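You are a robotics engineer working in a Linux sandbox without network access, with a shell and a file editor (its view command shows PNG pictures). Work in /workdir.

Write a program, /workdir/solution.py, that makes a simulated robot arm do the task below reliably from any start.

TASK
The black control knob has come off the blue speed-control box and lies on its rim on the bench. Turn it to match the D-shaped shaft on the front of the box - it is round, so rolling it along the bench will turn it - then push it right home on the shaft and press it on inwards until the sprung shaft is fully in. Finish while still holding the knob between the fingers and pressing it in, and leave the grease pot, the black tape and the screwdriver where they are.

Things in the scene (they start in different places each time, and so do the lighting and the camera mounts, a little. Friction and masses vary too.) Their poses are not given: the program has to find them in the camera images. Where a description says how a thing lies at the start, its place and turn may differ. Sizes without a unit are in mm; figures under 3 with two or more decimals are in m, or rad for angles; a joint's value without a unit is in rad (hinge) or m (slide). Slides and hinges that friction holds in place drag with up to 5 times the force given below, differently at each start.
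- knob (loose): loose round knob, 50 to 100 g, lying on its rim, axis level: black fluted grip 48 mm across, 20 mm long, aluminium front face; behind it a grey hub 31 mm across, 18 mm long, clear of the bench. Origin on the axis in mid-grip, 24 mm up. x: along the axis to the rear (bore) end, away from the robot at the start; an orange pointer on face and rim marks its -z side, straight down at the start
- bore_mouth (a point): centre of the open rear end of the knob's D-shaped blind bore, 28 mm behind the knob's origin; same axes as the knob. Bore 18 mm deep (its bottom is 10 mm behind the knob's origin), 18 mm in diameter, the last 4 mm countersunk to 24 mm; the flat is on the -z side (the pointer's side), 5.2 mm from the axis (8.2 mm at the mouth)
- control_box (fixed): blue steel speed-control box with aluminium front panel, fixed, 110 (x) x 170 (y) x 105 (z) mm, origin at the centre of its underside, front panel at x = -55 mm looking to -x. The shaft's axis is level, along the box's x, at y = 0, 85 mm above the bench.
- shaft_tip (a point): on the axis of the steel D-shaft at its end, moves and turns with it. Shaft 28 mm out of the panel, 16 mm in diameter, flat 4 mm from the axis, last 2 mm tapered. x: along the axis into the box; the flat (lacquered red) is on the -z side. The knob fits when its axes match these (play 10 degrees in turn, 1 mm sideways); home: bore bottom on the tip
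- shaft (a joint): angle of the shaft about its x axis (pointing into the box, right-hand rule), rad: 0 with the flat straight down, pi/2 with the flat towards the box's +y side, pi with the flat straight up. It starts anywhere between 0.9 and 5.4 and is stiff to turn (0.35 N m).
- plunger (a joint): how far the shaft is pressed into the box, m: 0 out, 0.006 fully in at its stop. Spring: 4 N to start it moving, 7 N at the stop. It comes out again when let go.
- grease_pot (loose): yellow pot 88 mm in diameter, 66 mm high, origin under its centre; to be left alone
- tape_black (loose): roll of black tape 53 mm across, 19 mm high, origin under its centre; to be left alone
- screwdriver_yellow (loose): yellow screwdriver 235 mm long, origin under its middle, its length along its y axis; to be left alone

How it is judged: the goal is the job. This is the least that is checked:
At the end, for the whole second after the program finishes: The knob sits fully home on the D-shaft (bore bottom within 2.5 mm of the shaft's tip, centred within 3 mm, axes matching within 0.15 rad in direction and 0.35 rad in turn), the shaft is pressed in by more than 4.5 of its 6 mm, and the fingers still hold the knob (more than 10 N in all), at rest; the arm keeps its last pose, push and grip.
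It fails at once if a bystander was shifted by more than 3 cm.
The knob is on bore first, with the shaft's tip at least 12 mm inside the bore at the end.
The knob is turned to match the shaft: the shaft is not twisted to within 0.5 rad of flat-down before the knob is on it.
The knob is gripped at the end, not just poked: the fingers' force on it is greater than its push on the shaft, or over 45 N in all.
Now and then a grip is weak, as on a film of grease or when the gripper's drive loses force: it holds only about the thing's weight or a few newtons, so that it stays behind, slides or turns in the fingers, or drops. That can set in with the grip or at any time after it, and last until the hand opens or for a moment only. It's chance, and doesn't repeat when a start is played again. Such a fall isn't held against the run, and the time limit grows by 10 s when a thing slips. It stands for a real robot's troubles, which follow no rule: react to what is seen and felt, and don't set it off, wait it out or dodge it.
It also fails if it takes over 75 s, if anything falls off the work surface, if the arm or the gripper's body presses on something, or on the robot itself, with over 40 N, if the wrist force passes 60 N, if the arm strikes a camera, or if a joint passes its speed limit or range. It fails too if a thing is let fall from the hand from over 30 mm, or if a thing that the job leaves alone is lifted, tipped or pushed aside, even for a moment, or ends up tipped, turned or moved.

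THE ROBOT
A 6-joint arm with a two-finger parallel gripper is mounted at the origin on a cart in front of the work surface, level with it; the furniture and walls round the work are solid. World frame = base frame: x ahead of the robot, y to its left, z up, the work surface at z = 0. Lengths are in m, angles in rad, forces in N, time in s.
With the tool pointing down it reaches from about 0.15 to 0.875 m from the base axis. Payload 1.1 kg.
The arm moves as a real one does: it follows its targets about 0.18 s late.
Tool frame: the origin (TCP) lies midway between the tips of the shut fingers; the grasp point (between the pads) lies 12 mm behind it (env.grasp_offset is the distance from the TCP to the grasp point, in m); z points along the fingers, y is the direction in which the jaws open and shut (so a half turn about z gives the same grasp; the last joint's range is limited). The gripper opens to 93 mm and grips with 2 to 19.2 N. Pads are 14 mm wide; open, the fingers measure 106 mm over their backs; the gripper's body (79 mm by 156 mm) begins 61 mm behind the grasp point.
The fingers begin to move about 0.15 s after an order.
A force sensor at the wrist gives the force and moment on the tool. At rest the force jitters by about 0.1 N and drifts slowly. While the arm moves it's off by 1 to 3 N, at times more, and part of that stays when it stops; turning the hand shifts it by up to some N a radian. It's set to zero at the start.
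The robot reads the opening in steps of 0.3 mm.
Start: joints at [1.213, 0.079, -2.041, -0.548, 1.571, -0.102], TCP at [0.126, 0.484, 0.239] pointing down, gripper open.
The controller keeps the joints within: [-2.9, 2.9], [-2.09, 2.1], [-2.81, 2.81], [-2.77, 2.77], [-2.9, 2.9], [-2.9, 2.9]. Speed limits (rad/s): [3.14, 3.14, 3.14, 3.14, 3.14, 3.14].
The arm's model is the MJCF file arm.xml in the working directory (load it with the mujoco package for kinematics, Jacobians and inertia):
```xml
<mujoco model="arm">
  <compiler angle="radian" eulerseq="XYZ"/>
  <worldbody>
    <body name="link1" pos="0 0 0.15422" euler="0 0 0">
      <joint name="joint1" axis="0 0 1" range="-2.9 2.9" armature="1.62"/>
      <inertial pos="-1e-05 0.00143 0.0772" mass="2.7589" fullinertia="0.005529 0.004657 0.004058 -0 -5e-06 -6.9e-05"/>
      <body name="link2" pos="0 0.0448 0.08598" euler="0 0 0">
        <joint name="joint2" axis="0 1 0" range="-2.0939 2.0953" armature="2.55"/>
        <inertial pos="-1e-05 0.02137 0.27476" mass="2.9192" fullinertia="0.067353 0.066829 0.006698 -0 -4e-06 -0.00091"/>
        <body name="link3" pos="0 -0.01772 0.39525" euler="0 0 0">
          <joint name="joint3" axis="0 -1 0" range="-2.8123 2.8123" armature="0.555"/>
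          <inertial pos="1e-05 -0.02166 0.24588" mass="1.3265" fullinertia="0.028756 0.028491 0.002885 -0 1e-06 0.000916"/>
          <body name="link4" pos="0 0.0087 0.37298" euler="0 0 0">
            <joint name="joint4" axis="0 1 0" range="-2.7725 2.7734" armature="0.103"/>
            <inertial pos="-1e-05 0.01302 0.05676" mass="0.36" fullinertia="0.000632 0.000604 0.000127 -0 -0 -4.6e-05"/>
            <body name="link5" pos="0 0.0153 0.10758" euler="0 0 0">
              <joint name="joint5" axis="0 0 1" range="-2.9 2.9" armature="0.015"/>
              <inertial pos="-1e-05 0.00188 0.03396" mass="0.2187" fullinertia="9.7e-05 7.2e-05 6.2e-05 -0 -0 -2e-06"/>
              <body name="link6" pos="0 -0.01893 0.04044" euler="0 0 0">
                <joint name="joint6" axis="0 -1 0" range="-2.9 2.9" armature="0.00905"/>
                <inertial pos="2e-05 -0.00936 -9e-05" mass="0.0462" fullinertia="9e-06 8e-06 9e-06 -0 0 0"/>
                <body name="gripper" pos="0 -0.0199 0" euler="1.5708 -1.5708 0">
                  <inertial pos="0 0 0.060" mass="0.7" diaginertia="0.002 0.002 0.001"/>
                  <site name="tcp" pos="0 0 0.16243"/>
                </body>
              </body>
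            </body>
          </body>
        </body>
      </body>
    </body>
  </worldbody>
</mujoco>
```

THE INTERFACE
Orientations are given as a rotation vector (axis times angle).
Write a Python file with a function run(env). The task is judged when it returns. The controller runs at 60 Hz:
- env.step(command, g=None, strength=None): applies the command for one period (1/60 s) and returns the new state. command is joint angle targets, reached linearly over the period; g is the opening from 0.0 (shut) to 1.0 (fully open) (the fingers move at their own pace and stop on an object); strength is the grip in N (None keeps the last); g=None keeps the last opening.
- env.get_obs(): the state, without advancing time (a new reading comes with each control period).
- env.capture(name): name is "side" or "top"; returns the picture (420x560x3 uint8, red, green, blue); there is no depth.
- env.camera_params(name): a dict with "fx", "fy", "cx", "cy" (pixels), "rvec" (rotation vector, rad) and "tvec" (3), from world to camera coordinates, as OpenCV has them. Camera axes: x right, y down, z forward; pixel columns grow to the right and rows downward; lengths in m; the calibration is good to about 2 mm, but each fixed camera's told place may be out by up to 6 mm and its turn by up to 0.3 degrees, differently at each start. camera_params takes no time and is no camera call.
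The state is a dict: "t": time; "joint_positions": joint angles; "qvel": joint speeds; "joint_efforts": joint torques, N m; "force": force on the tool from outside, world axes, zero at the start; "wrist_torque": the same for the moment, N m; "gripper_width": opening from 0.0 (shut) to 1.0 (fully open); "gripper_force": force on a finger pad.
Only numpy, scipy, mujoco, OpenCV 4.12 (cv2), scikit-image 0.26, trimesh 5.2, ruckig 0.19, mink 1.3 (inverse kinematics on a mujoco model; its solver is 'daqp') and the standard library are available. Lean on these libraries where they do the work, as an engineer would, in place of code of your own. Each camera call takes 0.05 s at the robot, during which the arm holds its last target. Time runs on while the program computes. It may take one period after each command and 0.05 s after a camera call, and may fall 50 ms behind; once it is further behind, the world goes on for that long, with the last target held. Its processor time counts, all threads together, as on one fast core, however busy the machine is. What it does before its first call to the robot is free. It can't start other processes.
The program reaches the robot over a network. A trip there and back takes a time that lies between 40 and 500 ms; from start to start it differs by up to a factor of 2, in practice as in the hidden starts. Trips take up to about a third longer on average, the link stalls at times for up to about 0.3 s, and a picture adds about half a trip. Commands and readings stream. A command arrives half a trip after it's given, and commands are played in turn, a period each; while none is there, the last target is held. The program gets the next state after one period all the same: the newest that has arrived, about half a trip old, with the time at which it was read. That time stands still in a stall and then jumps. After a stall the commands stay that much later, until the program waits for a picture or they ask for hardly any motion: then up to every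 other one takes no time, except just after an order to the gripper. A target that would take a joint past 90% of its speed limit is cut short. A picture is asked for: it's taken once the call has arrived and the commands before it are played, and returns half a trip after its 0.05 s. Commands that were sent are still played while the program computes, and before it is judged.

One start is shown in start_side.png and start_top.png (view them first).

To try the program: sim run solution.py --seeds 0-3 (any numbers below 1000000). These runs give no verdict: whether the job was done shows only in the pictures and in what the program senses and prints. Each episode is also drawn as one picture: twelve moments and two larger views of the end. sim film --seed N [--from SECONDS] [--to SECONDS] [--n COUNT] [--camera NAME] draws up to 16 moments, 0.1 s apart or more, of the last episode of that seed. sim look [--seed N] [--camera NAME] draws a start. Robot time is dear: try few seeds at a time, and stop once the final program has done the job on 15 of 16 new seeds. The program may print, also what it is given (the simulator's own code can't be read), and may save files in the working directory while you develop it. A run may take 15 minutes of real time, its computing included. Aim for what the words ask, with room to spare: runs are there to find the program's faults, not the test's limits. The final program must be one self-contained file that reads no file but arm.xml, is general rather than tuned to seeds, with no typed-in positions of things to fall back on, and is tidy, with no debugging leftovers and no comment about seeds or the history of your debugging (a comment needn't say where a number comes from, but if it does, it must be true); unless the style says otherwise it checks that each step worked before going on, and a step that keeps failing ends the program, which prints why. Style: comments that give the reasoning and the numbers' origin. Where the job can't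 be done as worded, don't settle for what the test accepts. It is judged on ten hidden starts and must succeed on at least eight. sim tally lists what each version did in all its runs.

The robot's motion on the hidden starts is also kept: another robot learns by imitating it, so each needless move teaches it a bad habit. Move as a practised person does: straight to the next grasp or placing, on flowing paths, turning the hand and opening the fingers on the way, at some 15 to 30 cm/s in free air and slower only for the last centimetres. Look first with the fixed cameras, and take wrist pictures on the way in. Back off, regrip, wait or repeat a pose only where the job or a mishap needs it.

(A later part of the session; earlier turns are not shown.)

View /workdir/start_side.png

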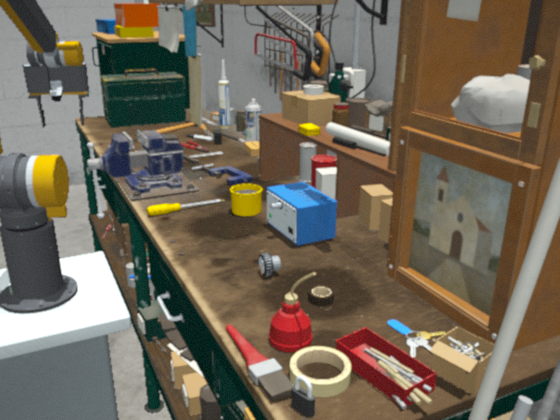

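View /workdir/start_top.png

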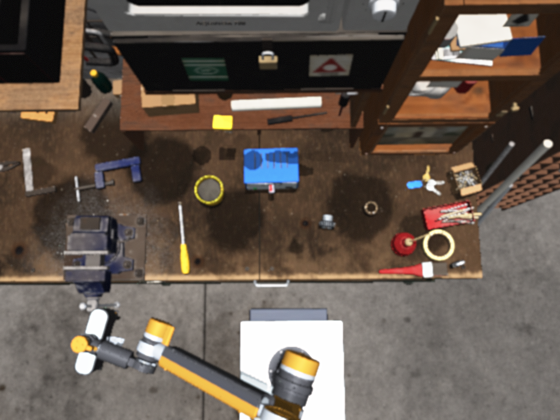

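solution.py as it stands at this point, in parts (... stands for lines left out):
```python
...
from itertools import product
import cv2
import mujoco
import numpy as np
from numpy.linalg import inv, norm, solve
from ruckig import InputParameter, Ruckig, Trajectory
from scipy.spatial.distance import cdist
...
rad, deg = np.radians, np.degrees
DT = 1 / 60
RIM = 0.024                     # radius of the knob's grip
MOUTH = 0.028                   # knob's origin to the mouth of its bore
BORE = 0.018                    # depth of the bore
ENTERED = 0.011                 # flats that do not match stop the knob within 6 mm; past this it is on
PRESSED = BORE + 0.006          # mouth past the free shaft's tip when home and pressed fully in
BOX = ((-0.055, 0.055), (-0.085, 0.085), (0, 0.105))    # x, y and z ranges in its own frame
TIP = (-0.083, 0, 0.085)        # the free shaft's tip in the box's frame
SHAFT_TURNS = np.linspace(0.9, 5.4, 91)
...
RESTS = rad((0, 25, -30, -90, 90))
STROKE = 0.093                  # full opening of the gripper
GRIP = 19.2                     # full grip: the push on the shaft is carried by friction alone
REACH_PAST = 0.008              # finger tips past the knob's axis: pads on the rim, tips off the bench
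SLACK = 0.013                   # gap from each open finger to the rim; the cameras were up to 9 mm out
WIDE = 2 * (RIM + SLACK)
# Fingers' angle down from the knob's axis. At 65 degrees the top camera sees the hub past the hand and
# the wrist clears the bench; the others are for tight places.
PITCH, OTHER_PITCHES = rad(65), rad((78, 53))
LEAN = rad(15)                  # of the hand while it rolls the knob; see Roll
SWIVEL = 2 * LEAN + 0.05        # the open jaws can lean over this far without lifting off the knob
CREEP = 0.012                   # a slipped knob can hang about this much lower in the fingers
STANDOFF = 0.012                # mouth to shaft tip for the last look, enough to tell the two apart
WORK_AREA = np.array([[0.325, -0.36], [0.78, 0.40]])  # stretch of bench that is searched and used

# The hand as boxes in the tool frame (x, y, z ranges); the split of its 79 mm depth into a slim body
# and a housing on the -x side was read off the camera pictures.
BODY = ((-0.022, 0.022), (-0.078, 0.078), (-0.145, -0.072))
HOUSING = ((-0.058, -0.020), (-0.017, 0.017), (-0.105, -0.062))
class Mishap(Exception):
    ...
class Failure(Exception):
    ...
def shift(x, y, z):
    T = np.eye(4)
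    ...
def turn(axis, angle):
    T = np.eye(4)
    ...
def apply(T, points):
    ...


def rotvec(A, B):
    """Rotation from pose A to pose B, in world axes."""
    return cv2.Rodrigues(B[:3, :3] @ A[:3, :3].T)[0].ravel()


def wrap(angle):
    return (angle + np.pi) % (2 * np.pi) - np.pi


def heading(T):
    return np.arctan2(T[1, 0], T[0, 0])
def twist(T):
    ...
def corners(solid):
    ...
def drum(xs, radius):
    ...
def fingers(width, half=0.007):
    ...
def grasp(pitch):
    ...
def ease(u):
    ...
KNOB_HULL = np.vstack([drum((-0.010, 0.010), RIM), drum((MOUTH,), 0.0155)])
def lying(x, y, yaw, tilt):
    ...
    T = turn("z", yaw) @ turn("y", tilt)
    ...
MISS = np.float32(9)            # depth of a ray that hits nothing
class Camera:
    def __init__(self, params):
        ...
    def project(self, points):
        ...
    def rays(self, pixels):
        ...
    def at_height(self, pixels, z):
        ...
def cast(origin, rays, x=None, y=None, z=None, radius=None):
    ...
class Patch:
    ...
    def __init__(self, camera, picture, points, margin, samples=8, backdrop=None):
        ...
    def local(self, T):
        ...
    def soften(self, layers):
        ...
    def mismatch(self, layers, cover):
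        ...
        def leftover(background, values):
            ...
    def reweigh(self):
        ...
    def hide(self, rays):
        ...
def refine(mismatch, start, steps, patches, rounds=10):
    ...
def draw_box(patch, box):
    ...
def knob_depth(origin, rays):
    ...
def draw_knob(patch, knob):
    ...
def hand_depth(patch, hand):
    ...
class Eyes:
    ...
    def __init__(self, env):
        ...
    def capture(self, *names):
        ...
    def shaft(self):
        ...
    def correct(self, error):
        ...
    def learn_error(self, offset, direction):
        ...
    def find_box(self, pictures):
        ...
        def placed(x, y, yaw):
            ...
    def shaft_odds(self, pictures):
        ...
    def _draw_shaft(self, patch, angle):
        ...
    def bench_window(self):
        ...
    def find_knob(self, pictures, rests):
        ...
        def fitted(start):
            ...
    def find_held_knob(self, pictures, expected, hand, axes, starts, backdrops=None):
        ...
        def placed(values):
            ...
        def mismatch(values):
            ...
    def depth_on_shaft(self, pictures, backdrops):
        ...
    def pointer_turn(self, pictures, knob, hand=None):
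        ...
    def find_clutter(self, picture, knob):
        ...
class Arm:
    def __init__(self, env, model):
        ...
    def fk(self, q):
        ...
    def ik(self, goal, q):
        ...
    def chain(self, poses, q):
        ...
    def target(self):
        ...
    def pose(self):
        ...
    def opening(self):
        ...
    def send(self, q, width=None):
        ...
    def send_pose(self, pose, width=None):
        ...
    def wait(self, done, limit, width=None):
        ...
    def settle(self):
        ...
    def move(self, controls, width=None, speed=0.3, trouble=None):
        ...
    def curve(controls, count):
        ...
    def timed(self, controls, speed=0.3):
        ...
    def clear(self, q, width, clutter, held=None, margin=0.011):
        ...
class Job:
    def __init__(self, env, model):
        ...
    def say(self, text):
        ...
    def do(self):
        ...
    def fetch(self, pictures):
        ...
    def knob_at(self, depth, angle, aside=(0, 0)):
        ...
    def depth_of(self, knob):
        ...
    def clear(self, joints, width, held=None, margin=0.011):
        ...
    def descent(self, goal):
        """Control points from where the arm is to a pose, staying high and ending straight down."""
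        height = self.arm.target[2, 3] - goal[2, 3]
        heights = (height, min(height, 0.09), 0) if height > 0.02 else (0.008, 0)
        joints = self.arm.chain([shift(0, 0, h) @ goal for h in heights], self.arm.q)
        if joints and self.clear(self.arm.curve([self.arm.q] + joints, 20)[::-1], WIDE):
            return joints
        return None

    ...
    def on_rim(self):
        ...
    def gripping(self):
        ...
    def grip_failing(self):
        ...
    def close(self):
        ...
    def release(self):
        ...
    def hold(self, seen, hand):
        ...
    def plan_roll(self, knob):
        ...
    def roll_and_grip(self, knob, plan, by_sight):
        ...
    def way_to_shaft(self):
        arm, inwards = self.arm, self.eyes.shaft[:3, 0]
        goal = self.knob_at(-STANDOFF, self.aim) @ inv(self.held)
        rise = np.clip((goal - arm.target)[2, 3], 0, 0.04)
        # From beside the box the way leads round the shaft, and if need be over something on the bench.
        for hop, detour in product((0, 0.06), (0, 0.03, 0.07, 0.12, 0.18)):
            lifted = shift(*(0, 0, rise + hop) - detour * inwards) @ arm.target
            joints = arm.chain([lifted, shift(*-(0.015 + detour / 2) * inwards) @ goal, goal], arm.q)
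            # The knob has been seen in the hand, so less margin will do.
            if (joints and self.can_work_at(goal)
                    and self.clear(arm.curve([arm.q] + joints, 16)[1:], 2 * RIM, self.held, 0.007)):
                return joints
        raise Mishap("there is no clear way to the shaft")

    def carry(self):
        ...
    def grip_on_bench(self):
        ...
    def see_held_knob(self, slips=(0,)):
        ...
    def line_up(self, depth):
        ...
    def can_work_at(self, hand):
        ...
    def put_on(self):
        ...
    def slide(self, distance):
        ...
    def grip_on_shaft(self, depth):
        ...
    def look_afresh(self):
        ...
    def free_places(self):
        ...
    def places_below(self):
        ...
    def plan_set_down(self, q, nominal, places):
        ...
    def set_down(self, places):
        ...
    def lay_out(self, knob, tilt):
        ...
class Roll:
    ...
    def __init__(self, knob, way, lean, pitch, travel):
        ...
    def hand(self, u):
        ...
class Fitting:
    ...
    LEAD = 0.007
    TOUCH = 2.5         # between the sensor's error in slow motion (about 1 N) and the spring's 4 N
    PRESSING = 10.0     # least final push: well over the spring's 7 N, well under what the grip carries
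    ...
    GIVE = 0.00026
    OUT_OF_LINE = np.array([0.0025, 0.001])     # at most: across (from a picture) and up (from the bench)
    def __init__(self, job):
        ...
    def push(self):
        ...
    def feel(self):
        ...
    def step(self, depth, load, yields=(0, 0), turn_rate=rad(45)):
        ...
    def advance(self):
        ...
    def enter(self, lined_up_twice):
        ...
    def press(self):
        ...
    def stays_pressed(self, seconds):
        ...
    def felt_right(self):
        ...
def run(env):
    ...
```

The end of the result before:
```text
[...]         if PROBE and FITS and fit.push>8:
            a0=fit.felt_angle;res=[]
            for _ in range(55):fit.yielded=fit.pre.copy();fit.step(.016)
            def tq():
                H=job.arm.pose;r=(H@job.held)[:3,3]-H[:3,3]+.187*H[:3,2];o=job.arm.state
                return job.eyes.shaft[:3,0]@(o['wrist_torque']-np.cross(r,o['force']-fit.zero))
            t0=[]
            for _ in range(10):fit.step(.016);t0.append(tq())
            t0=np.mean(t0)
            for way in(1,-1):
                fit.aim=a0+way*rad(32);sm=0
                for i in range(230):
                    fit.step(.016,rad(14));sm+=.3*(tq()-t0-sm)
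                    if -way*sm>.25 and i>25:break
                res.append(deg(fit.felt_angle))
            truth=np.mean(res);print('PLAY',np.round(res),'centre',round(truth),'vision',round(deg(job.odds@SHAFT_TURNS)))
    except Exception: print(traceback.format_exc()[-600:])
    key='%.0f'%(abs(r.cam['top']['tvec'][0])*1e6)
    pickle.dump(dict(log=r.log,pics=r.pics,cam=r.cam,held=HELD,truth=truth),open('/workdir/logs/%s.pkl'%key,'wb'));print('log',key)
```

```bash
cd /workdir && sed -i 's/^SWIVEL = 2 \* LEAN + 0.05        # the open jaws can lean over this far without lifting off the knob/SWIVEL = rad(20)                # the open jaws can lean over this far without lifting off the knob/' solution.py && grep -n SWIVEL solution.py && export OMP_NUM_THREADS=1 OPENBLAS_NUM_THREADS=1 && (PYTHONPATH=dev:. timeout 1500 python dev/t12.py | tail -20); cat solution.py dev/wrap.py > dev/x2.py; sim run dev/x2.py --seeds 127
```

```text
47:SWIVEL = rad(20)                # the open jaws can lean over this far without lifting off the knob
744:            if plan is None or self.arm.target[:3, 1] @ plan[1].hand(0)[:3, 1] < np.cos(SWIVEL):
seed 127: ran (26.26 s, 0.92 s of it while the program computed)
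  peaks (forces smoothed over 0.04 s; joint_speed as a share of its limit): {'wrist_N': 27.61, 'joint_speed': 0.46}
  printed:
      0.0 s  the shaft's flat is at 114 degrees
      0.0 s  the knob cannot be rolled as it lies; laying it out in front of the box
     10.5 s  rolling the knob 33 mm to the right
     23.1 s  the knob is home and pressed in with 18 N
    END free 15.9 depth 23.2->23.2 [-17.8   1.9   9.2] [-17.9   1.9   9.1] yield [0.5 0. ] felt [ 0.2 -0.1] grip 19.2
    SEEN [24.4  0.7 -1.3] pitch -3.1
    log 47388
seed 127 drawn, picture: /workdir/pics/film_114_127.png
1 run
Traceback (most recent call last):
  File "/workdir/dev/t12.py", line 1, in <module>
    from fake import *
  File "/workdir/dev/fake.py", line 2, in <module>
    from common import *
  File "/workdir/dev/common.py", line 1, in <module>
    import pickle,cv2,numpy as np
ModuleNotFoundError: No module named 'cv2'
```

```bash
cd /workdir && export OMP_NUM_THREADS=1 OPENBLAS_NUM_THREADS=1 && (timeout 2000 python dev/t12.py | tail -20); sim film --seed 127 --from 2 --to 15 --n 16 --camera side
```

```text
start 37144 [ 0.572 -0.192] 23.0 1 [15. 65.] 63 [ 0.125 -0.325]
real 47388 layout None
[(('real', 'layout'), 1), (('real', 'roll'), 47), (('rest-29', 'layout'), 48), (('rest-90', 'layout'), 48), (('rest0', 'layout'), 13), (('rest0', 'roll'), 32), (('rest0', 'roll-alt'), 3), (('rest25', 'layout'), 48), (('rest90', 'FAIL'), 1), (('rest90', 'layout'), 47), (('start', 'NOWAY'), 1), (('start', 'layout'), 27), (('start', 'roll'), 883), (('start', 'roll-alt'), 49)] [0.01318014 0.12217538 0.39643741] 0.17133486689973984
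picture: /workdir/pics/part_2_127.png
```

View /workdir/pics/part_2_127.png

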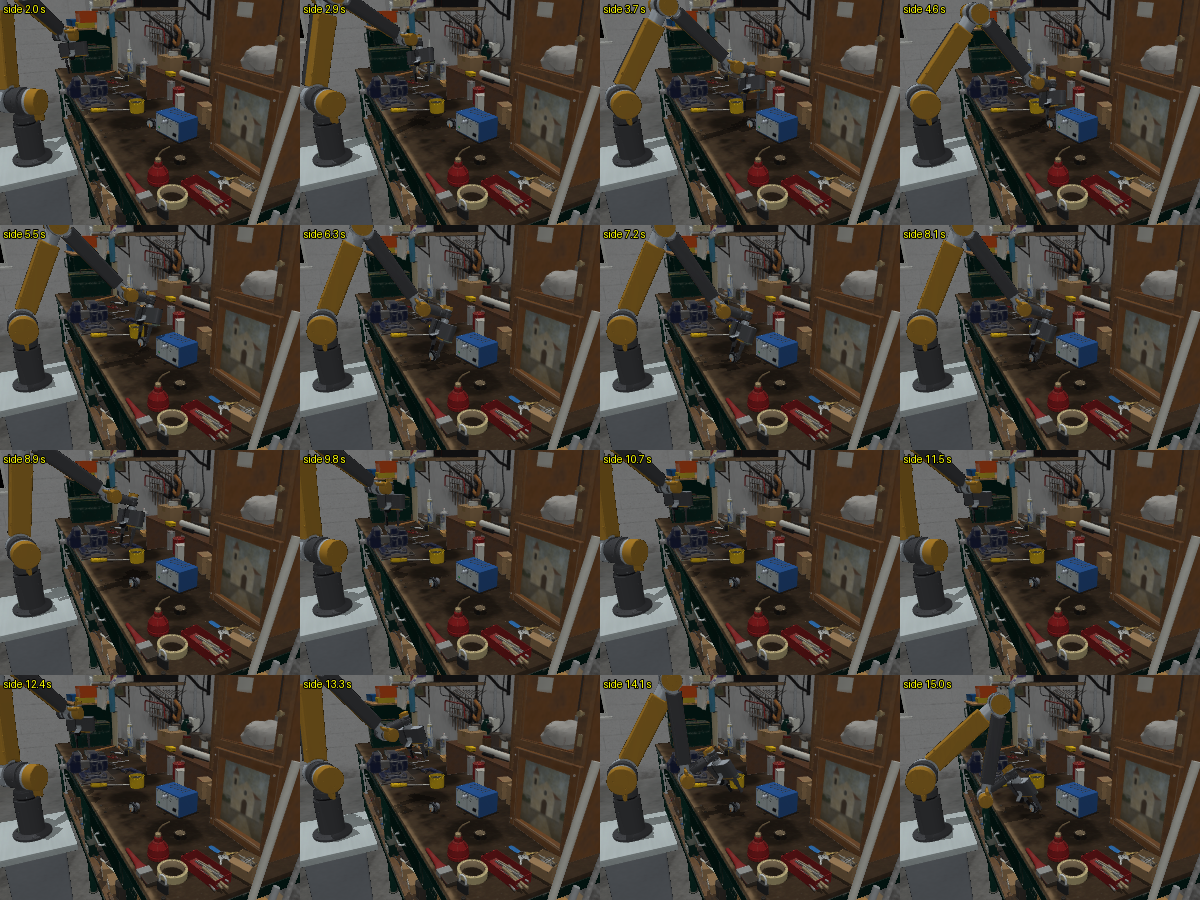

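```bash
cd /workdir && cat dev/fake.py && cat > dev/t13.py <<'E'
from fake import *
d=load('b47388');job=Job(Env(d),model);arm=job.arm
k0,_=job.eyes.find_knob(job.first,RESTS[:1]);job.clutter=job.eyes.find_clutter(job.first['top'],k0)
def mv(j,w=None,**k): arm.q=j[-1];arm.state=dict(arm.state,joint_positions=arm.q);print('move',arm.q.round(2))
arm.move=mv;job.close=lambda:0;job.release=lambda:0;job.on_rim=lambda:True
def sd(places):
    mv(job.plan_set_down(arm.q,job.nominal,places));mv([arm.ik(shift(0,0,-CREEP)@arm.target,arm.q)])
job.set_down=sd
k=job.lay_out(k0,0);print(job.nominal.round(2),k.round(3))
p=job.plan_roll(k);print(p and (p[1].__dict__,p[0],arm.target[:3,1]@p[1].hand(0)[:3,1]))
E
OMP_NUM_THREADS=1 python dev/t13.py
```

```text
import sys;sys.path.insert(0,'/workdir')
from common import *
import solution as S, mujoco, time
from solution import *
class Env:
    def __init__(s,d):s.d=d
    def camera_params(s,n):return s.d['cam'][n]
    def capture(s,n):return s.d[n][0]
    def get_obs(s):return s.d['obs']
model=mujoco.MjModel.from_xml_path('/workdir/arm.xml')
if __name__=='__main__':
  T=[]
  for k in range(24):
    d=load(k);t0=time.time();job=Job(Env(d),model);t1=time.time()
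    knob,_=job.eyes.find_knob(job.first,RESTS[:1]);job.clutter=job.eyes.find_clutter(job.first['top'],knob);t2=time.time()
    plan=job.plan_roll(knob);t3=time.time()
    print(k,'aim %.0f+-%.0f'%(deg(job.aim),deg(np.sqrt(job.odds@(SHAFT_TURNS-job.aim)**2))),knob[:2,3].round(3),round(deg(heading(knob))),plan and (plan[1],round(deg(plan[2])),round(deg(plan[3])),round(plan[4]*1e3),round(len(job.arm.timed(plan[0]))/60,1),plan[0][-1].round(1)),np.diff([t0,t1,t2,t3]).round(2),len(job.clutter))
    im=cv2.resize(d['top'][0][...,::-1],None,fx=2,fy=2)
    for p in job.clutter:cv2.circle(im,tuple((job.eyes.cameras['top'].project(p)*2+.5).astype(int)),1,(0,255,0) if p[2]<.04 else(255,0,255),-1)
    u=(job.eyes.cameras['top'].project([.54,0,0])*2).astype(int);T.append(cv2.resize(im[u[1]-165:u[1]+165,u[0]-300:u[0]+260],(448,264)))
  sheet(T,4)
  0.0 s  the knob cannot be rolled as it lies; laying it out in front of the box
move [ 0.17  0.71 -1.8  -0.6   1.18 -0.27]
move [-0.05  0.49 -2.11 -0.6   1.45 -0.27]
move [-0.05  0.52 -2.11 -0.63  1.45 -0.27]
[[ 0.91  0.   -0.42 -0.  ]
 [ 0.   -1.    0.    0.  ]
 [-0.42 -0.   -0.91 -0.01]
 [ 0.    0.    0.    1.  ]] [[ 0.97  -0.234  0.063  0.437]
 [ 0.242  0.937 -0.251  0.007]
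 [ 0.     0.259  0.966  0.024]
 [ 0.     0.     0.     1.   ]]
None
```

```bash
cd /workdir && python - <<'E'
s=open('solution.py').read()
def rep(a,b):
    global s
    assert s.count(a)==1,(s.count(a),a)
    s=s.replace(a,b)
rep('''        heights = (height, min(height, 0.09), 0) if height > 0.02 else (0.008, 0)
        joints = self.arm.chain([shift(0, 0, h) @ goal for h in heights], self.arm.q)
''','''        if height > 0.02:
            poses = [shift(0, 0, h) @ goal for h in (height, min(height, 0.09), 0)]
        else:       # already round the knob: close-set points, or the tips would swing into the bench
            poses = [shift(0, 0, 0.006) @ between(self.arm.target, goal, u) for u in np.arange(1, 9) / 8] + [goal]
        joints = self.arm.chain(poses, self.arm.q)
''')
rep('''def wrap(angle):''','''def between(A, B, u):
    """The pose at share u of the way from A to B."""
    T = A + u * (B - A)
    T[:3, :3] = cv2.Rodrigues(u * rotvec(A, B))[0] @ A[:3, :3]
    return T


def wrap(angle):''')
open('solution.py','w').write(s)
E
cat >> dev/t13.py <<'E'
if p:
    for q in arm.timed([arm.q]+p[0])[::8]:print((inv(k)@arm.fk(q))[:3,3].round(4),arm.fk(q)[2,3].round(4))
E
OMP_NUM_THREADS=1 python dev/t13.py
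```

```text
  0.0 s  the knob cannot be rolled as it lies; laying it out in front of the box
move [ 0.17  0.71 -1.8  -0.6   1.18 -0.27]
move [-0.05  0.49 -2.11 -0.6   1.45 -0.27]
move [-0.05  0.52 -2.11 -0.63  1.45 -0.27]
[[ 0.91  0.   -0.42 -0.  ]
 [ 0.   -1.    0.    0.  ]
 [-0.42 -0.   -0.91 -0.01]
 [ 0.    0.    0.    1.  ]] [[ 0.97  -0.234  0.063  0.437]
 [ 0.242  0.937 -0.251  0.007]
 [ 0.     0.259  0.966  0.024]
 [ 0.     0.     0.     1.   ]]
({'start': array([[ 0.97025859, -0.24207079,  0.        ,  0.43695554],
       [ 0.24207079,  0.97025859,  0.        ,  0.00720044],
       [ 0.        ,  0.        ,  1.        ,  0.024     ],
       [ 0.        ,  0.        ,  0.        ,  1.        ]]), 'way': 1, 'lean': np.float64(0.2617993877991494), 'pitch': np.float64(1.1344640137963142), 'travel': np.float64(0.03478341126175664)}, [array([-0.04527147,  0.48202646, -2.1876568 , -0.79303348,  1.44621176,
       -0.27795702]), array([-0.04431411,  0.47774375, -2.26269178, -0.97813517,  1.44447671,
       -0.29135768]), array([-0.04399004,  0.49116261, -2.33159465, -1.1749143 ,  1.4441146 ,
       -0.30549407]), array([-0.04439694,  0.52512213, -2.39247149, -1.38428821,  1.44534725,
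       -0.32031442]), array([-0.04564514,  0.58165189, -2.44304784, -1.60597224,  1.44842477,
       -0.33572541]), array([-0.04785564,  0.66085034, -2.48082335, -1.8375112 ,  1.45362062,
       -0.35157904]), array([-0.05115562,  0.75972145, -2.5034408 , -2.07348461,  1.46122148,
       -0.36765791]), array([-0.05567068,  0.87184496, -2.50924665, -2.30573932,  1.47150967,
       -0.38366035]), array([-0.05566605,  0.89660397, -2.50163294, -2.32288415,  1.47150746,
       -0.38365624])], np.float64(0.965925714380514))
[-0.0034 -0.0019 -0.007 ] 0.0167
[-0.0033 -0.0018 -0.0068] 0.0169
[-0.0029 -0.0017 -0.0059] 0.0179
[-0.002  -0.0016 -0.0047] 0.019
[-0.0005 -0.0019 -0.0043] 0.0193
[ 0.0013 -0.0025 -0.0047] 0.0188
[ 0.0029 -0.003  -0.0049] 0.0185
[ 0.0043 -0.0032 -0.0045] 0.0189
[ 0.0052 -0.0032 -0.0035] 0.0198
[ 0.0055 -0.0028 -0.002 ] 0.0214
[ 0.0051 -0.0023 -0.0006] 0.0228
[ 0.0043 -0.0018 -0.0002] 0.0233
[ 0.0036 -0.0019 -0.0012] 0.0224
[ 0.0034 -0.0022 -0.0028] 0.0208
```

```bash
cd /workdir && cat solution.py dev/wrap.py > dev/x2.py; sim run dev/x2.py --seeds 127 && sim film --seed 127 --from 5 --to 17 --n 16 --camera top
```

```text
seed 127: ran (19.96 s, 0.42 s of it while the program computed)
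  peaks (forces smoothed over 0.04 s; joint_speed as a share of its limit): {'wrist_N': 21.27, 'joint_speed': 0.48}
  printed:
      0.0 s  the shaft's flat is at 114 degrees
      0.0 s  the knob cannot be rolled as it lies; laying it out in front of the box
      7.5 s  rolling the knob 35 mm to the right
     16.8 s  the knob is home and pressed in with 17 N
    END free 18.3 depth 24.5->24.5 [-16.8   1.1   7.2] [-16.8   1.1   7.2] yield [0. 0.] felt [-0.1 -0.3] grip 19.2
    SEEN [26.   2.6 -0.9] pitch -1.8
    log 47388
seed 127 drawn, picture: /workdir/pics/film_115_127.png
1 run
picture: /workdir/pics/part_3_127.png
```

View /workdir/pics/part_3_127.png

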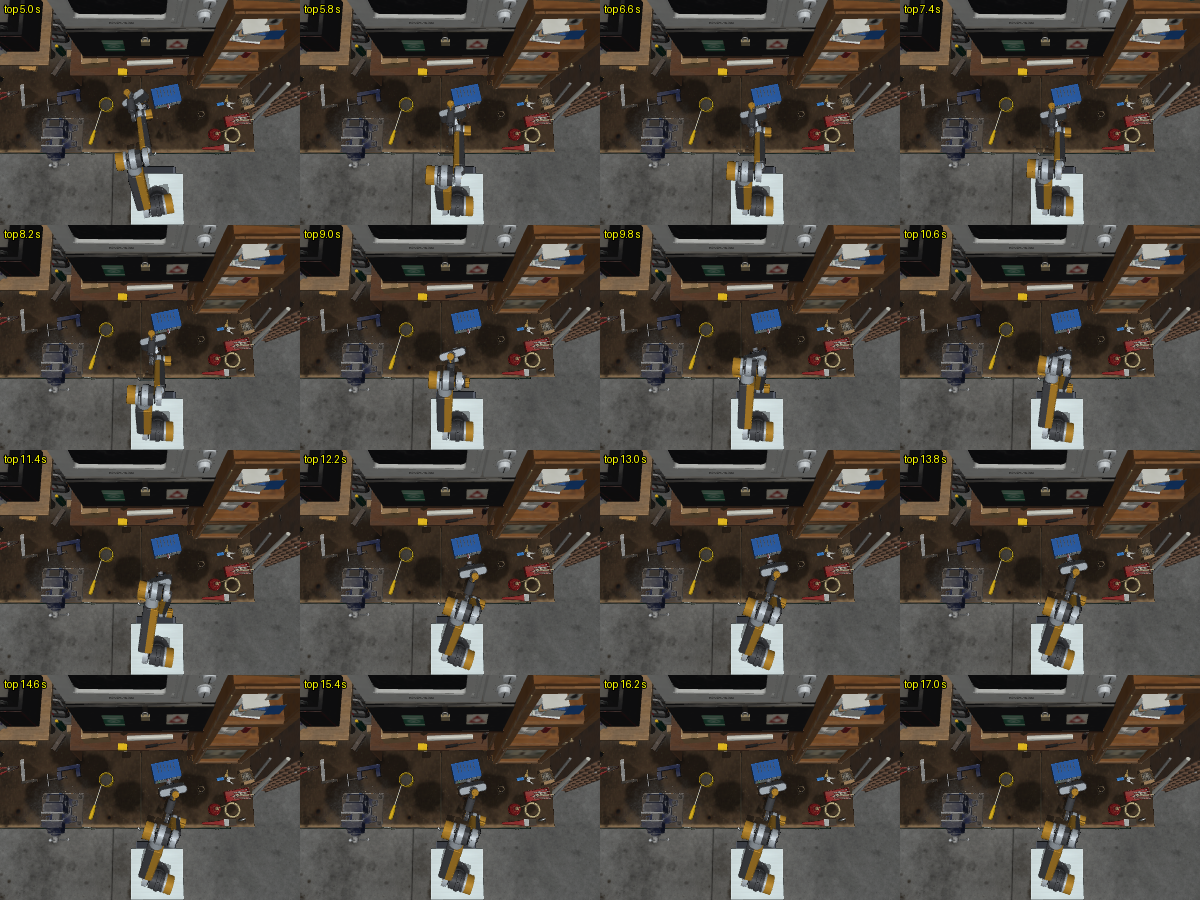

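```bash
cd /workdir && cat > dev/t14.py <<'E'
from fake import *
d=load('b37144');job=Job(Env(d),model);arm=job.arm
k0,_=job.eyes.find_knob(job.first,RESTS[:1]);job.clutter=job.eyes.find_clutter(job.first['top'],k0)
knob=lying(.572,-.192,rad(23),0);job.aim=.063/RIM+LEAN
plan=job.plan_roll(knob);r=plan[1];print(r.way,r.travel)
arm.q=arm.chain([r.hand(.5),r.hand(1)],plan[0][-1])[-1];H=arm.target;K=H@inv(grasp(r.pitch))
job.held=inv(H)@shift(*K[:3,3])@turn('z',heading(knob))@turn('x',r.way*r.travel/RIM)
inwards=job.eyes.shaft[:3,0];goal=job.knob_at(-STANDOFF,job.aim)@inv(job.held);print(job.can_work_at(goal),K[:3,3],job.eyes.shaft[:3,3])
for hop,detour in product((0,.06),(0,.03,.07,.12,.18)):
    l=shift(*(0,0,.04+hop)-detour*inwards)@H
    j=arm.chain([l,shift(*-(0.015+detour/2)*inwards)@goal,goal],arm.q)
    print(hop,detour,j and ''.join('.X'[not arm.clear(q,2*RIM,job.clutter,job.held,.007)] for q in arm.curve([arm.q]+j,16)))
c=job.clutter;print(c[np.argsort(norm(c[:,:2]-K[:2,3],axis=1))[:3]])
E
OMP_NUM_THREADS=1 python dev/t14.py
```

```text
1 0.063
True [ 0.59661563 -0.24999055  0.02399985] [0.55018277 0.09516023 0.085     ]
0 0 ........XXXXXX..
0 0.03 ........XXX.X...
0 0.07 .........X......
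0 0.12 .XX.............
0 0.18 .XX.............
0.06 0 ........XXXXXX..
0.06 0.03 ........XXX.X...
0.06 0.07 .........X......
0.06 0.12 .X..............
0.06 0.18 .X..............
[[ 0.57315326 -0.26076765  0.03      ]
 [ 0.57676596 -0.26732283  0.03      ]
 [ 0.56618999 -0.25422557  0.03      ]]
```

```bash
cd /workdir && python - <<'E'
s=open('solution.py').read()
def rep(a,b):
    global s
    assert s.count(a)==1,(s.count(a),a)
    s=s.replace(a,b)
rep('''        # From beside the box the way leads round the shaft, and if need be over something on the bench.
        for hop, detour in product((0, 0.06), (0, 0.03, 0.07, 0.12, 0.18)):
            lifted = shift(*(0, 0, rise + hop) - detour * inwards) @ arm.target
            joints = arm.chain([lifted, shift(*-(0.015 + detour / 2) * inwards) @ goal, goal], arm.q)
''','''        # From beside the box the way leads round the shaft; with something behind the knob, straight up first.
        for hop, detour in product(([], [shift(0, 0, 0.06) @ arm.target]), (0, 0.03, 0.07, 0.12, 0.18)):
            lifted = shift(*(0, 0, rise) - detour * inwards) @ arm.target
            joints = arm.chain(hop + [lifted, shift(*-(0.015 + detour / 2) * inwards) @ goal, goal], arm.q)
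''')
open('solution.py','w').write(s)
E
OMP_NUM_THREADS=1 OPENBLAS_NUM_THREADS=1 timeout 2000 python dev/t12.py | tail -5; awk 'length>120{print FNR": "length}' solution.py
python - <<'E'
import ast,re
s=open('/workdir/solution.py').read();t=ast.parse(s)
names={n.name for n in ast.walk(t) if isinstance(n,(ast.FunctionDef,ast.ClassDef))}|{n.id for n in ast.walk(t) if isinstance(n,ast.Name) and isinstance(n.ctx,ast.Store)}|{n.attr for n in ast.walk(t) if isinstance(n,ast.Attribute) and isinstance(n.ctx,ast.Store)}|{a.asname or a.name for n in ast.walk(t) if isinstance(n,(ast.Import,ast.ImportFrom)) for a in n.names}
used={n.id for n in ast.walk(t) if isinstance(n,ast.Name) and isinstance(n.ctx,ast.Load)}|{n.attr for n in ast.walk(t) if isinstance(n,ast.Attribute) and isinstance(n.ctx,ast.Load)}
print('unused',names-used)
E
```

```text
real 47388 layout None
[(('real', 'layout'), 1), (('real', 'roll'), 47), (('rest-29', 'layout'), 48), (('rest-90', 'layout'), 48), (('rest0', 'layout'), 13), (('rest0', 'roll'), 32), (('rest0', 'roll-alt'), 3), (('rest25', 'layout'), 48), (('rest90', 'FAIL'), 1), (('rest90', 'layout'), 47), (('start', 'layout'), 27), (('start', 'roll'), 884), (('start', 'roll-alt'), 49)] [0.01297224 0.11918997 0.3990941 ] 0.17133486689973984
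unused {'max_jerk', 'max_acceleration', 'max_velocity', 'run', '_', 'target_position', '__init__'}
```

```bash
cd /workdir && md5sum solution.py && sim run solution.py --seeds 200-207
```

```text
c09a7f0e5025804395da2a2e92b9cab5  solution.py
seed 200: ran (14.32 s, 0.31 s of it while the program computed)
  peaks (forces smoothed over 0.04 s; joint_speed as a share of its limit): {'wrist_N': 19.88, 'joint_speed': 0.29}
  printed:
      0.0 s  the shaft's flat is at 71 degrees
      0.0 s  rolling the knob 23 mm to the right
     12.8 s  the knob is home and pressed in with 17 N
seed 201: ran (12.44 s, 0.29 s of it while the program computed)
  peaks (forces smoothed over 0.04 s; joint_speed as a share of its limit): {'wrist_N': 21.06, 'joint_speed': 0.33}
  printed:
      0.0 s  the shaft's flat is at 290 degrees
      0.0 s  rolling the knob 23 mm to the left
     11.0 s  the knob is home and pressed in with 18 N
seed 202: ran (14.46 s, 0.32 s of it while the program computed)
  peaks (forces smoothed over 0.04 s; joint_speed as a share of its limit): {'wrist_N': 19.34, 'joint_speed': 0.36}
  printed:
      0.0 s  the shaft's flat is at 83 degrees
      0.0 s  rolling the knob 28 mm to the right
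     12.8 s  the knob is seen 23 of 24 mm in
     13.0 s  the knob is home and pressed in with 17 N
seed 203: ran (13.31 s, 0.33 s of it while the program computed)
  peaks (forces smoothed over 0.04 s; joint_speed as a share of its limit): {'wrist_N': 23.16, 'joint_speed': 0.42}
  printed:
      0.0 s  the shaft's flat is at 235 degrees
      0.0 s  rolling the knob 46 mm to the left
     11.8 s  the knob is home and pressed in with 18 N
seed 204: ran (14.07 s, 0.32 s of it while the program computed)
  peaks (forces smoothed over 0.04 s; joint_speed as a share of its limit): {'wrist_N': 20.4, 'joint_speed': 0.27}
  printed:
      0.0 s  the shaft's flat is at 298 degrees
      0.0 s  rolling the knob 20 mm to the left
     12.6 s  the knob is home and pressed in with 17 N
seed 205: ran (15.89 s, 0.28 s of it while the program computed)
  peaks (forces smoothed over 0.04 s; joint_speed as a share of its limit): {'wrist_N': 21.87, 'joint_speed': 0.32}
  printed:
      0.0 s  the shaft's flat is at 141 degrees
      0.0 s  rolling the knob 53 mm to the right
     14.4 s  the knob is home and pressed in with 18 N
seed 206: ran (14.03 s, 0.29 s of it while the program computed)
  peaks (forces smoothed over 0.04 s; joint_speed as a share of its limit): {'wrist_N': 19.65, 'joint_speed': 0.42}
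  printed:
      0.0 s  the shaft's flat is at 220 degrees
      0.0 s  rolling the knob 52 mm to the left
     12.5 s  the knob is home and pressed in with 17 N
seed 207: ran (14.31 s, 0.29 s of it while the program computed)
  peaks (forces smoothed over 0.04 s; joint_speed as a share of its limit): {'wrist_N': 17.82, 'joint_speed': 0.41}
  printed:
      0.0 s  the shaft's flat is at 229 degrees
      0.0 s  rolling the knob 48 mm to the left
     12.8 s  the knob is home and pressed in with 16 N
seed 200 drawn, picture: /workdir/pics/film_123_200.png
seed 201 drawn, picture: /workdir/pics/film_123_201.png
seed 202 drawn, picture: /workdir/pics/film_123_202.png
seed 203 drawn, picture: /workdir/pics/film_123_203.png
seed 204 drawn, picture: /workdir/pics/film_123_204.png
seed 205 drawn, picture: /workdir/pics/film_123_205.png
seed 206 drawn, picture: /workdir/pics/film_123_206.png
seed 207 drawn, picture: /workdir/pics/film_123_207.png
8 run
```

View /workdir/pics/film_123_202.png

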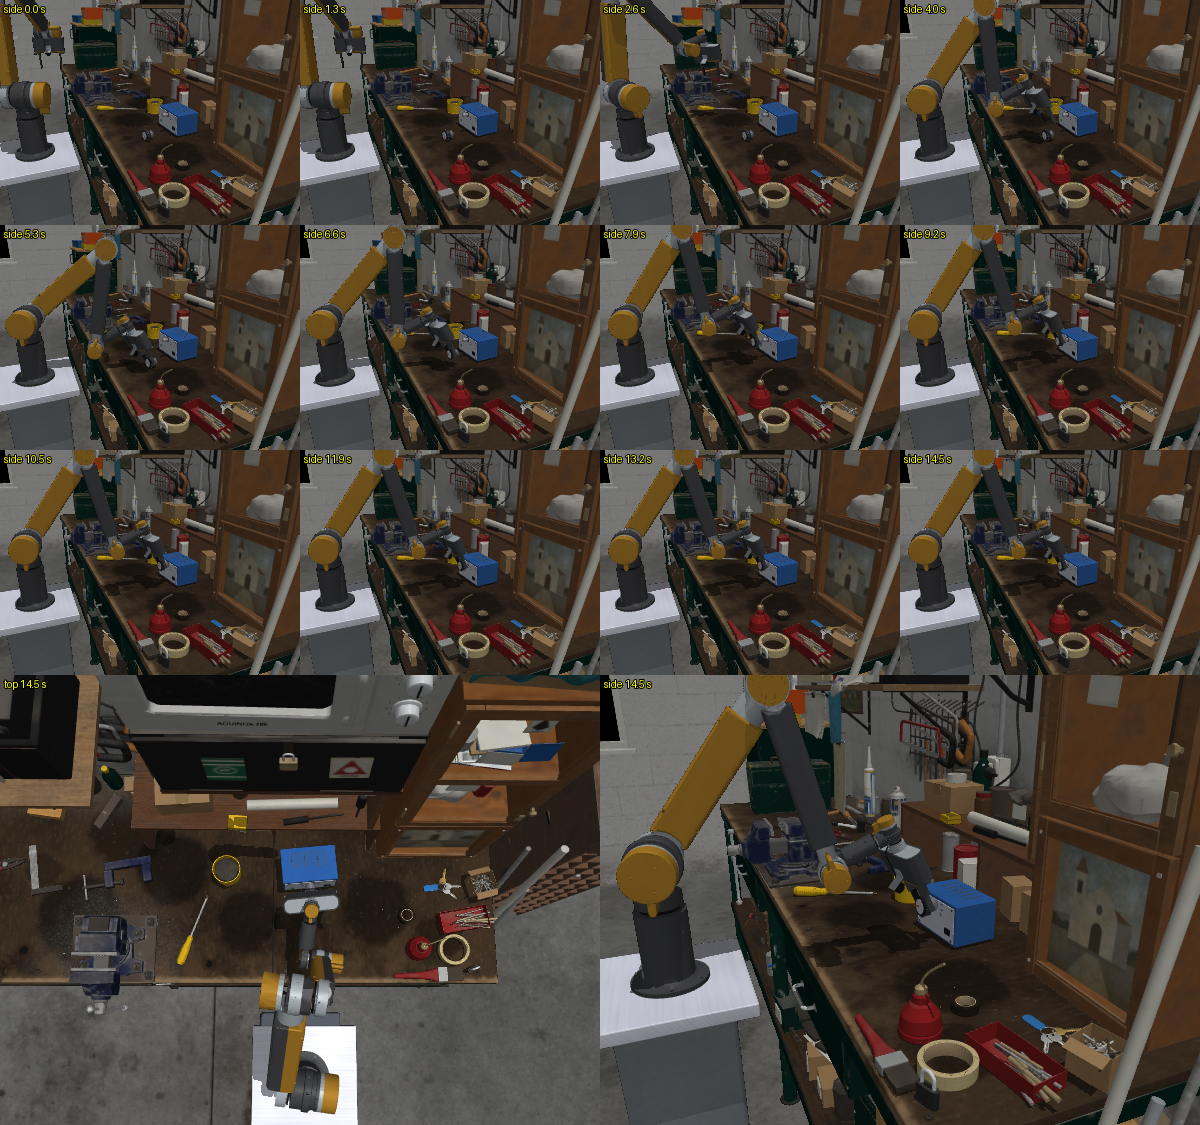

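```bash
cd /workdir && sim run solution.py --seeds 208-215; sim tally | tail -4
```

```text
seed 208: ran (13.67 s, 0.22 s of it while the program computed)
  peaks (forces smoothed over 0.04 s; joint_speed as a share of its limit): {'wrist_N': 23.13, 'joint_speed': 0.26}
  printed:
      0.0 s  the shaft's flat is at 127 degrees
      0.0 s  rolling the knob 47 mm to the right
     12.2 s  the knob is home and pressed in with 19 N
seed 209: ran (12.61 s, 0.28 s of it while the program computed)
  peaks (forces smoothed over 0.04 s; joint_speed as a share of its limit): {'wrist_N': 18.28, 'joint_speed': 0.38}
  printed:
      0.0 s  the shaft's flat is at 68 degrees
      0.0 s  rolling the knob 22 mm to the right
     11.1 s  the knob is home and pressed in with 15 N
seed 210: ran (12.91 s, 0.3 s of it while the program computed)
  peaks (forces smoothed over 0.04 s; joint_speed as a share of its limit): {'wrist_N': 19.84, 'joint_speed': 0.37}
  printed:
      0.0 s  the shaft's flat is at 265 degrees
      0.0 s  rolling the knob 33 mm to the left
     11.4 s  the knob is home and pressed in with 20 N
seed 211: ran (14.71 s, 0.26 s of it while the program computed)
  peaks (forces smoothed over 0.04 s; joint_speed as a share of its limit): {'wrist_N': 19.24, 'joint_speed': 0.26}
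  printed:
      0.0 s  the shaft's flat is at 72 degrees
      0.0 s  rolling the knob 24 mm to the right
     13.1 s  the knob is home and pressed in with 16 N
seed 212: ran (29.04 s, 0.38 s of it while the program computed)
  peaks (forces smoothed over 0.04 s; joint_speed as a share of its limit): {'wrist_N': 22.98, 'joint_speed': 0.41}
  printed:
      0.0 s  the shaft's flat is at 86 degrees
      0.0 s  rolling the knob 30 mm to the right
     10.4 s  the flats do not meet; turning the knob to find them
     18.1 s  the flats did not meet
     21.8 s  the flats do not meet; turning the knob to find them
     27.6 s  the knob is home and pressed in with 15 N
seed 213: ran (12.96 s, 0.26 s of it while the program computed)
  peaks (forces smoothed over 0.04 s; joint_speed as a share of its limit): {'wrist_N': 16.97, 'joint_speed': 0.35}
  printed:
      0.0 s  the shaft's flat is at 111 degrees
      0.0 s  rolling the knob 40 mm to the right
     11.5 s  the knob is home and pressed in with 15 N
seed 214: ran (13.92 s, 0.33 s of it while the program computed)
  peaks (forces smoothed over 0.04 s; joint_speed as a share of its limit): {'wrist_N': 19.77, 'joint_speed': 0.43}
  printed:
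      0.0 s  the shaft's flat is at 170 degrees
      0.0 s  rolling the knob 65 mm to the right
     12.4 s  the knob is home and pressed in with 15 N
seed 215: ran (14.71 s, 0.36 s of it while the program computed)
  peaks (forces smoothed over 0.04 s; joint_speed as a share of its limit): {'wrist_N': 23.25, 'joint_speed': 0.35}
  printed:
      0.0 s  the shaft's flat is at 284 degrees
      0.0 s  rolling the knob 26 mm to the left
     13.2 s  the knob is home and pressed in with 20 N
seed 208 drawn, picture: /workdir/pics/film_131_208.png
seed 209 drawn, picture: /workdir/pics/film_131_209.png
seed 210 drawn, picture: /workdir/pics/film_131_210.png
seed 211 drawn, picture: /workdir/pics/film_131_211.png
seed 212 drawn, picture: /workdir/pics/film_131_212.png
seed 213 drawn, picture: /workdir/pics/film_131_213.png
seed 214 drawn, picture: /workdir/pics/film_131_214.png
seed 215 drawn, picture: /workdir/pics/film_131_215.png
8 run
version 18, dev/x2.py: 6 runs, on seeds 103,107,127,139,142,146; peak wrist force 21 N, highest fall 0 mm, largest shift of a thing to be left alone 0 mm
version 19, dev/x2.py: 1 runs, on seeds 127; peak wrist force 28 N, highest fall 0 mm, largest shift of a thing to be left alone 0 mm
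version 20, dev/x2.py: 1 runs, on seeds 127; peak wrist force 21 N, highest fall 0 mm, largest shift of a thing to be left alone 0 mm
version 21, solution.py as it stands: 16 runs, on seeds 200-215; peak wrist force 23 N, highest fall 0 mm, largest shift of a thing to be left alone 0 mm
```

View /workdir/pics/film_131_212.png

```bash
cd /workdir && python - <<'E'
import cv2,numpy as np,glob
T=[]
for s in range(200,216):
    im=cv2.imread(glob.glob(f'pics/film_*_{s}.png')[-1]);c=im[675:,600:]
    b=(c[...,0].astype(int)-c[...,2]>60).astype(np.uint8);b[:150]=0
    n,l,st,ce=cv2.connectedComponentsWithStats(b);k=1+st[1:,4].argmax();x,y=ce[k].astype(int)
    t=cv2.resize(c[y-40:y+50,x-75:x+25],None,fx=3.5,fy=3.5,interpolation=cv2.INTER_CUBIC);t=cv2.convertScaleAbs(t,alpha=1.5)
    cv2.putText(t,str(s),(5,20),0,.7,(0,255,255),2);T.append(t)
cv2.imwrite('z.png',np.vstack([np.hstack(T[i:i+4]) for i in range(0,16,4)]))
E
```

View /workdir/z.png

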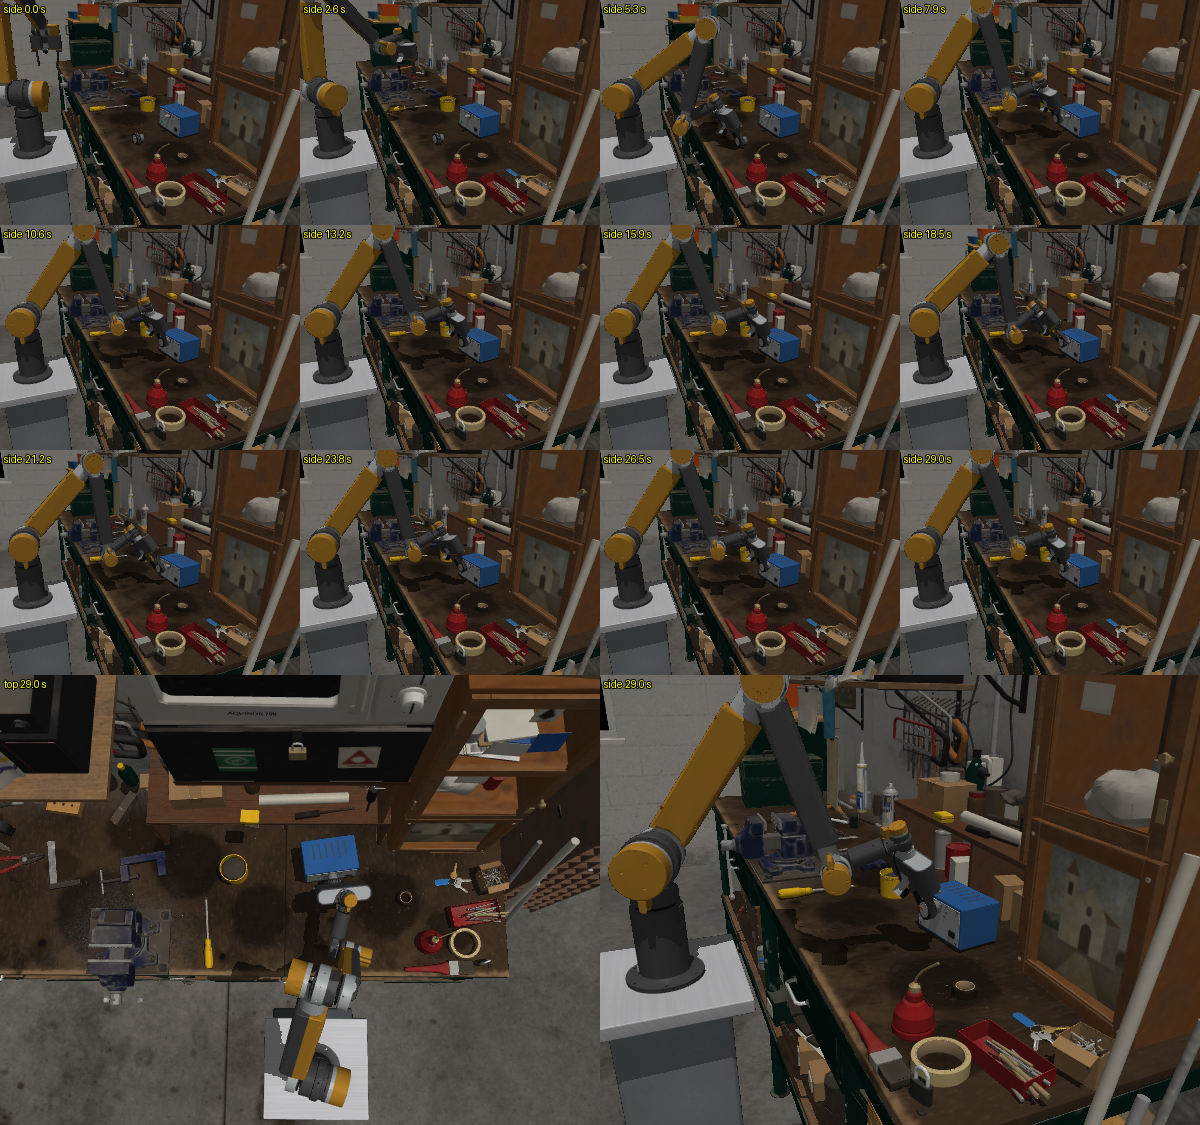

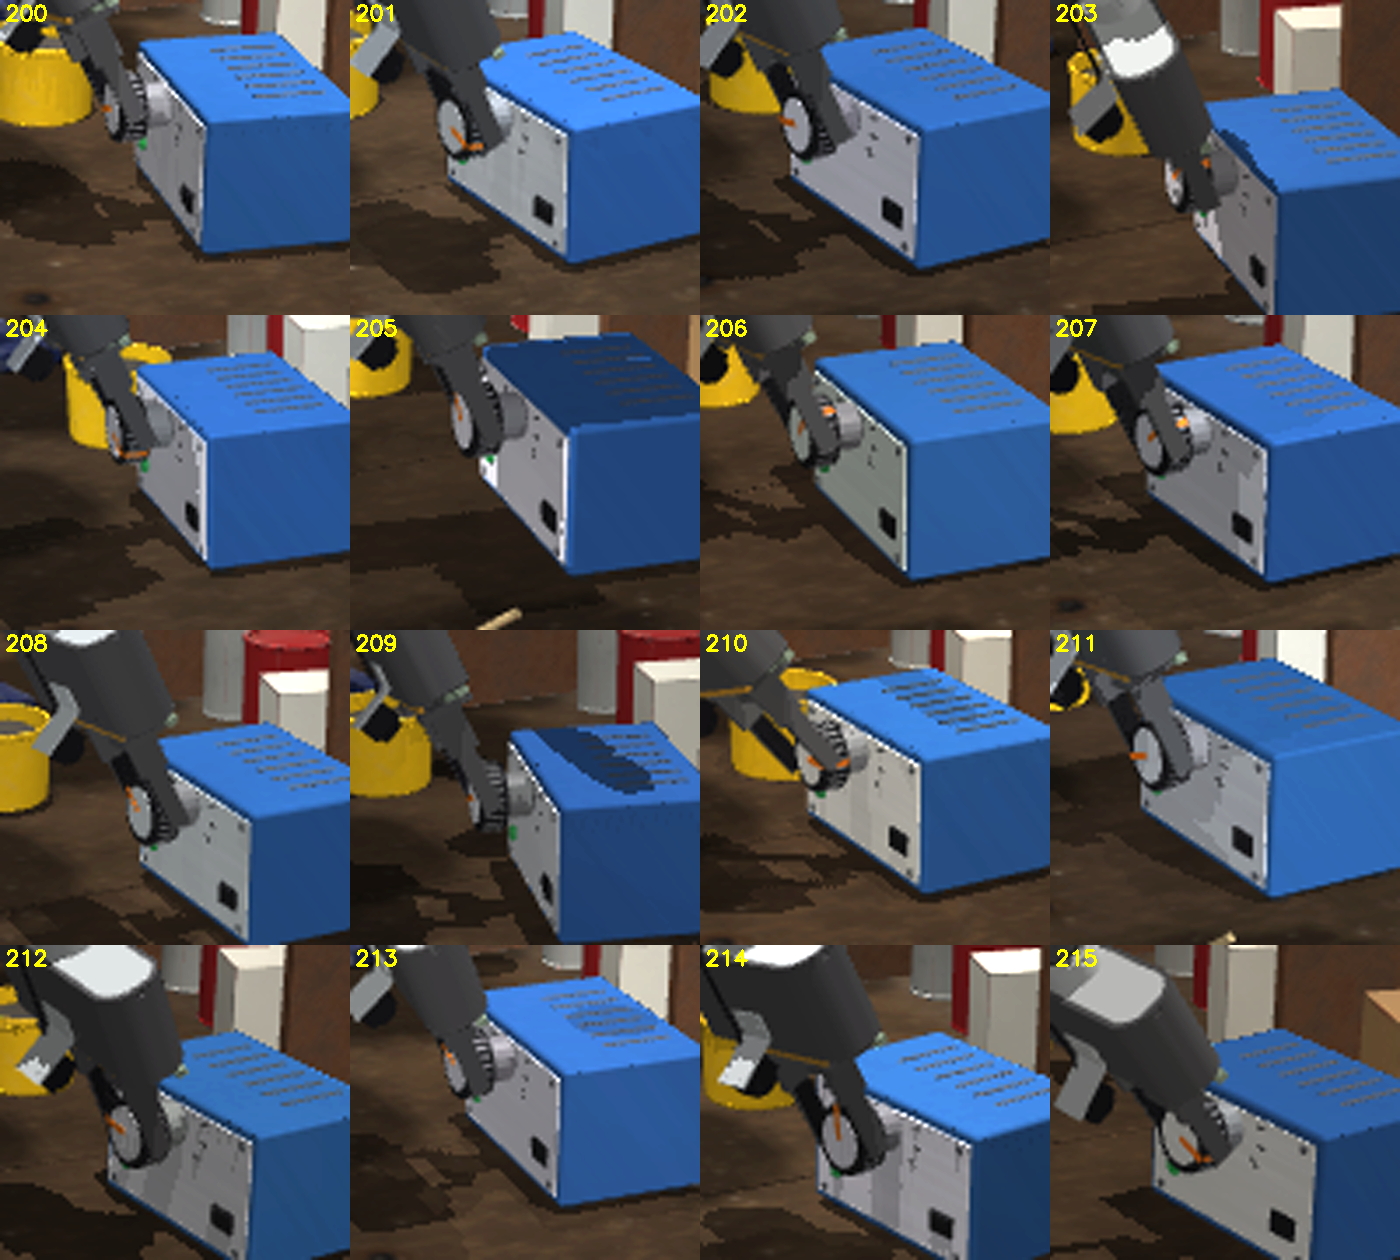

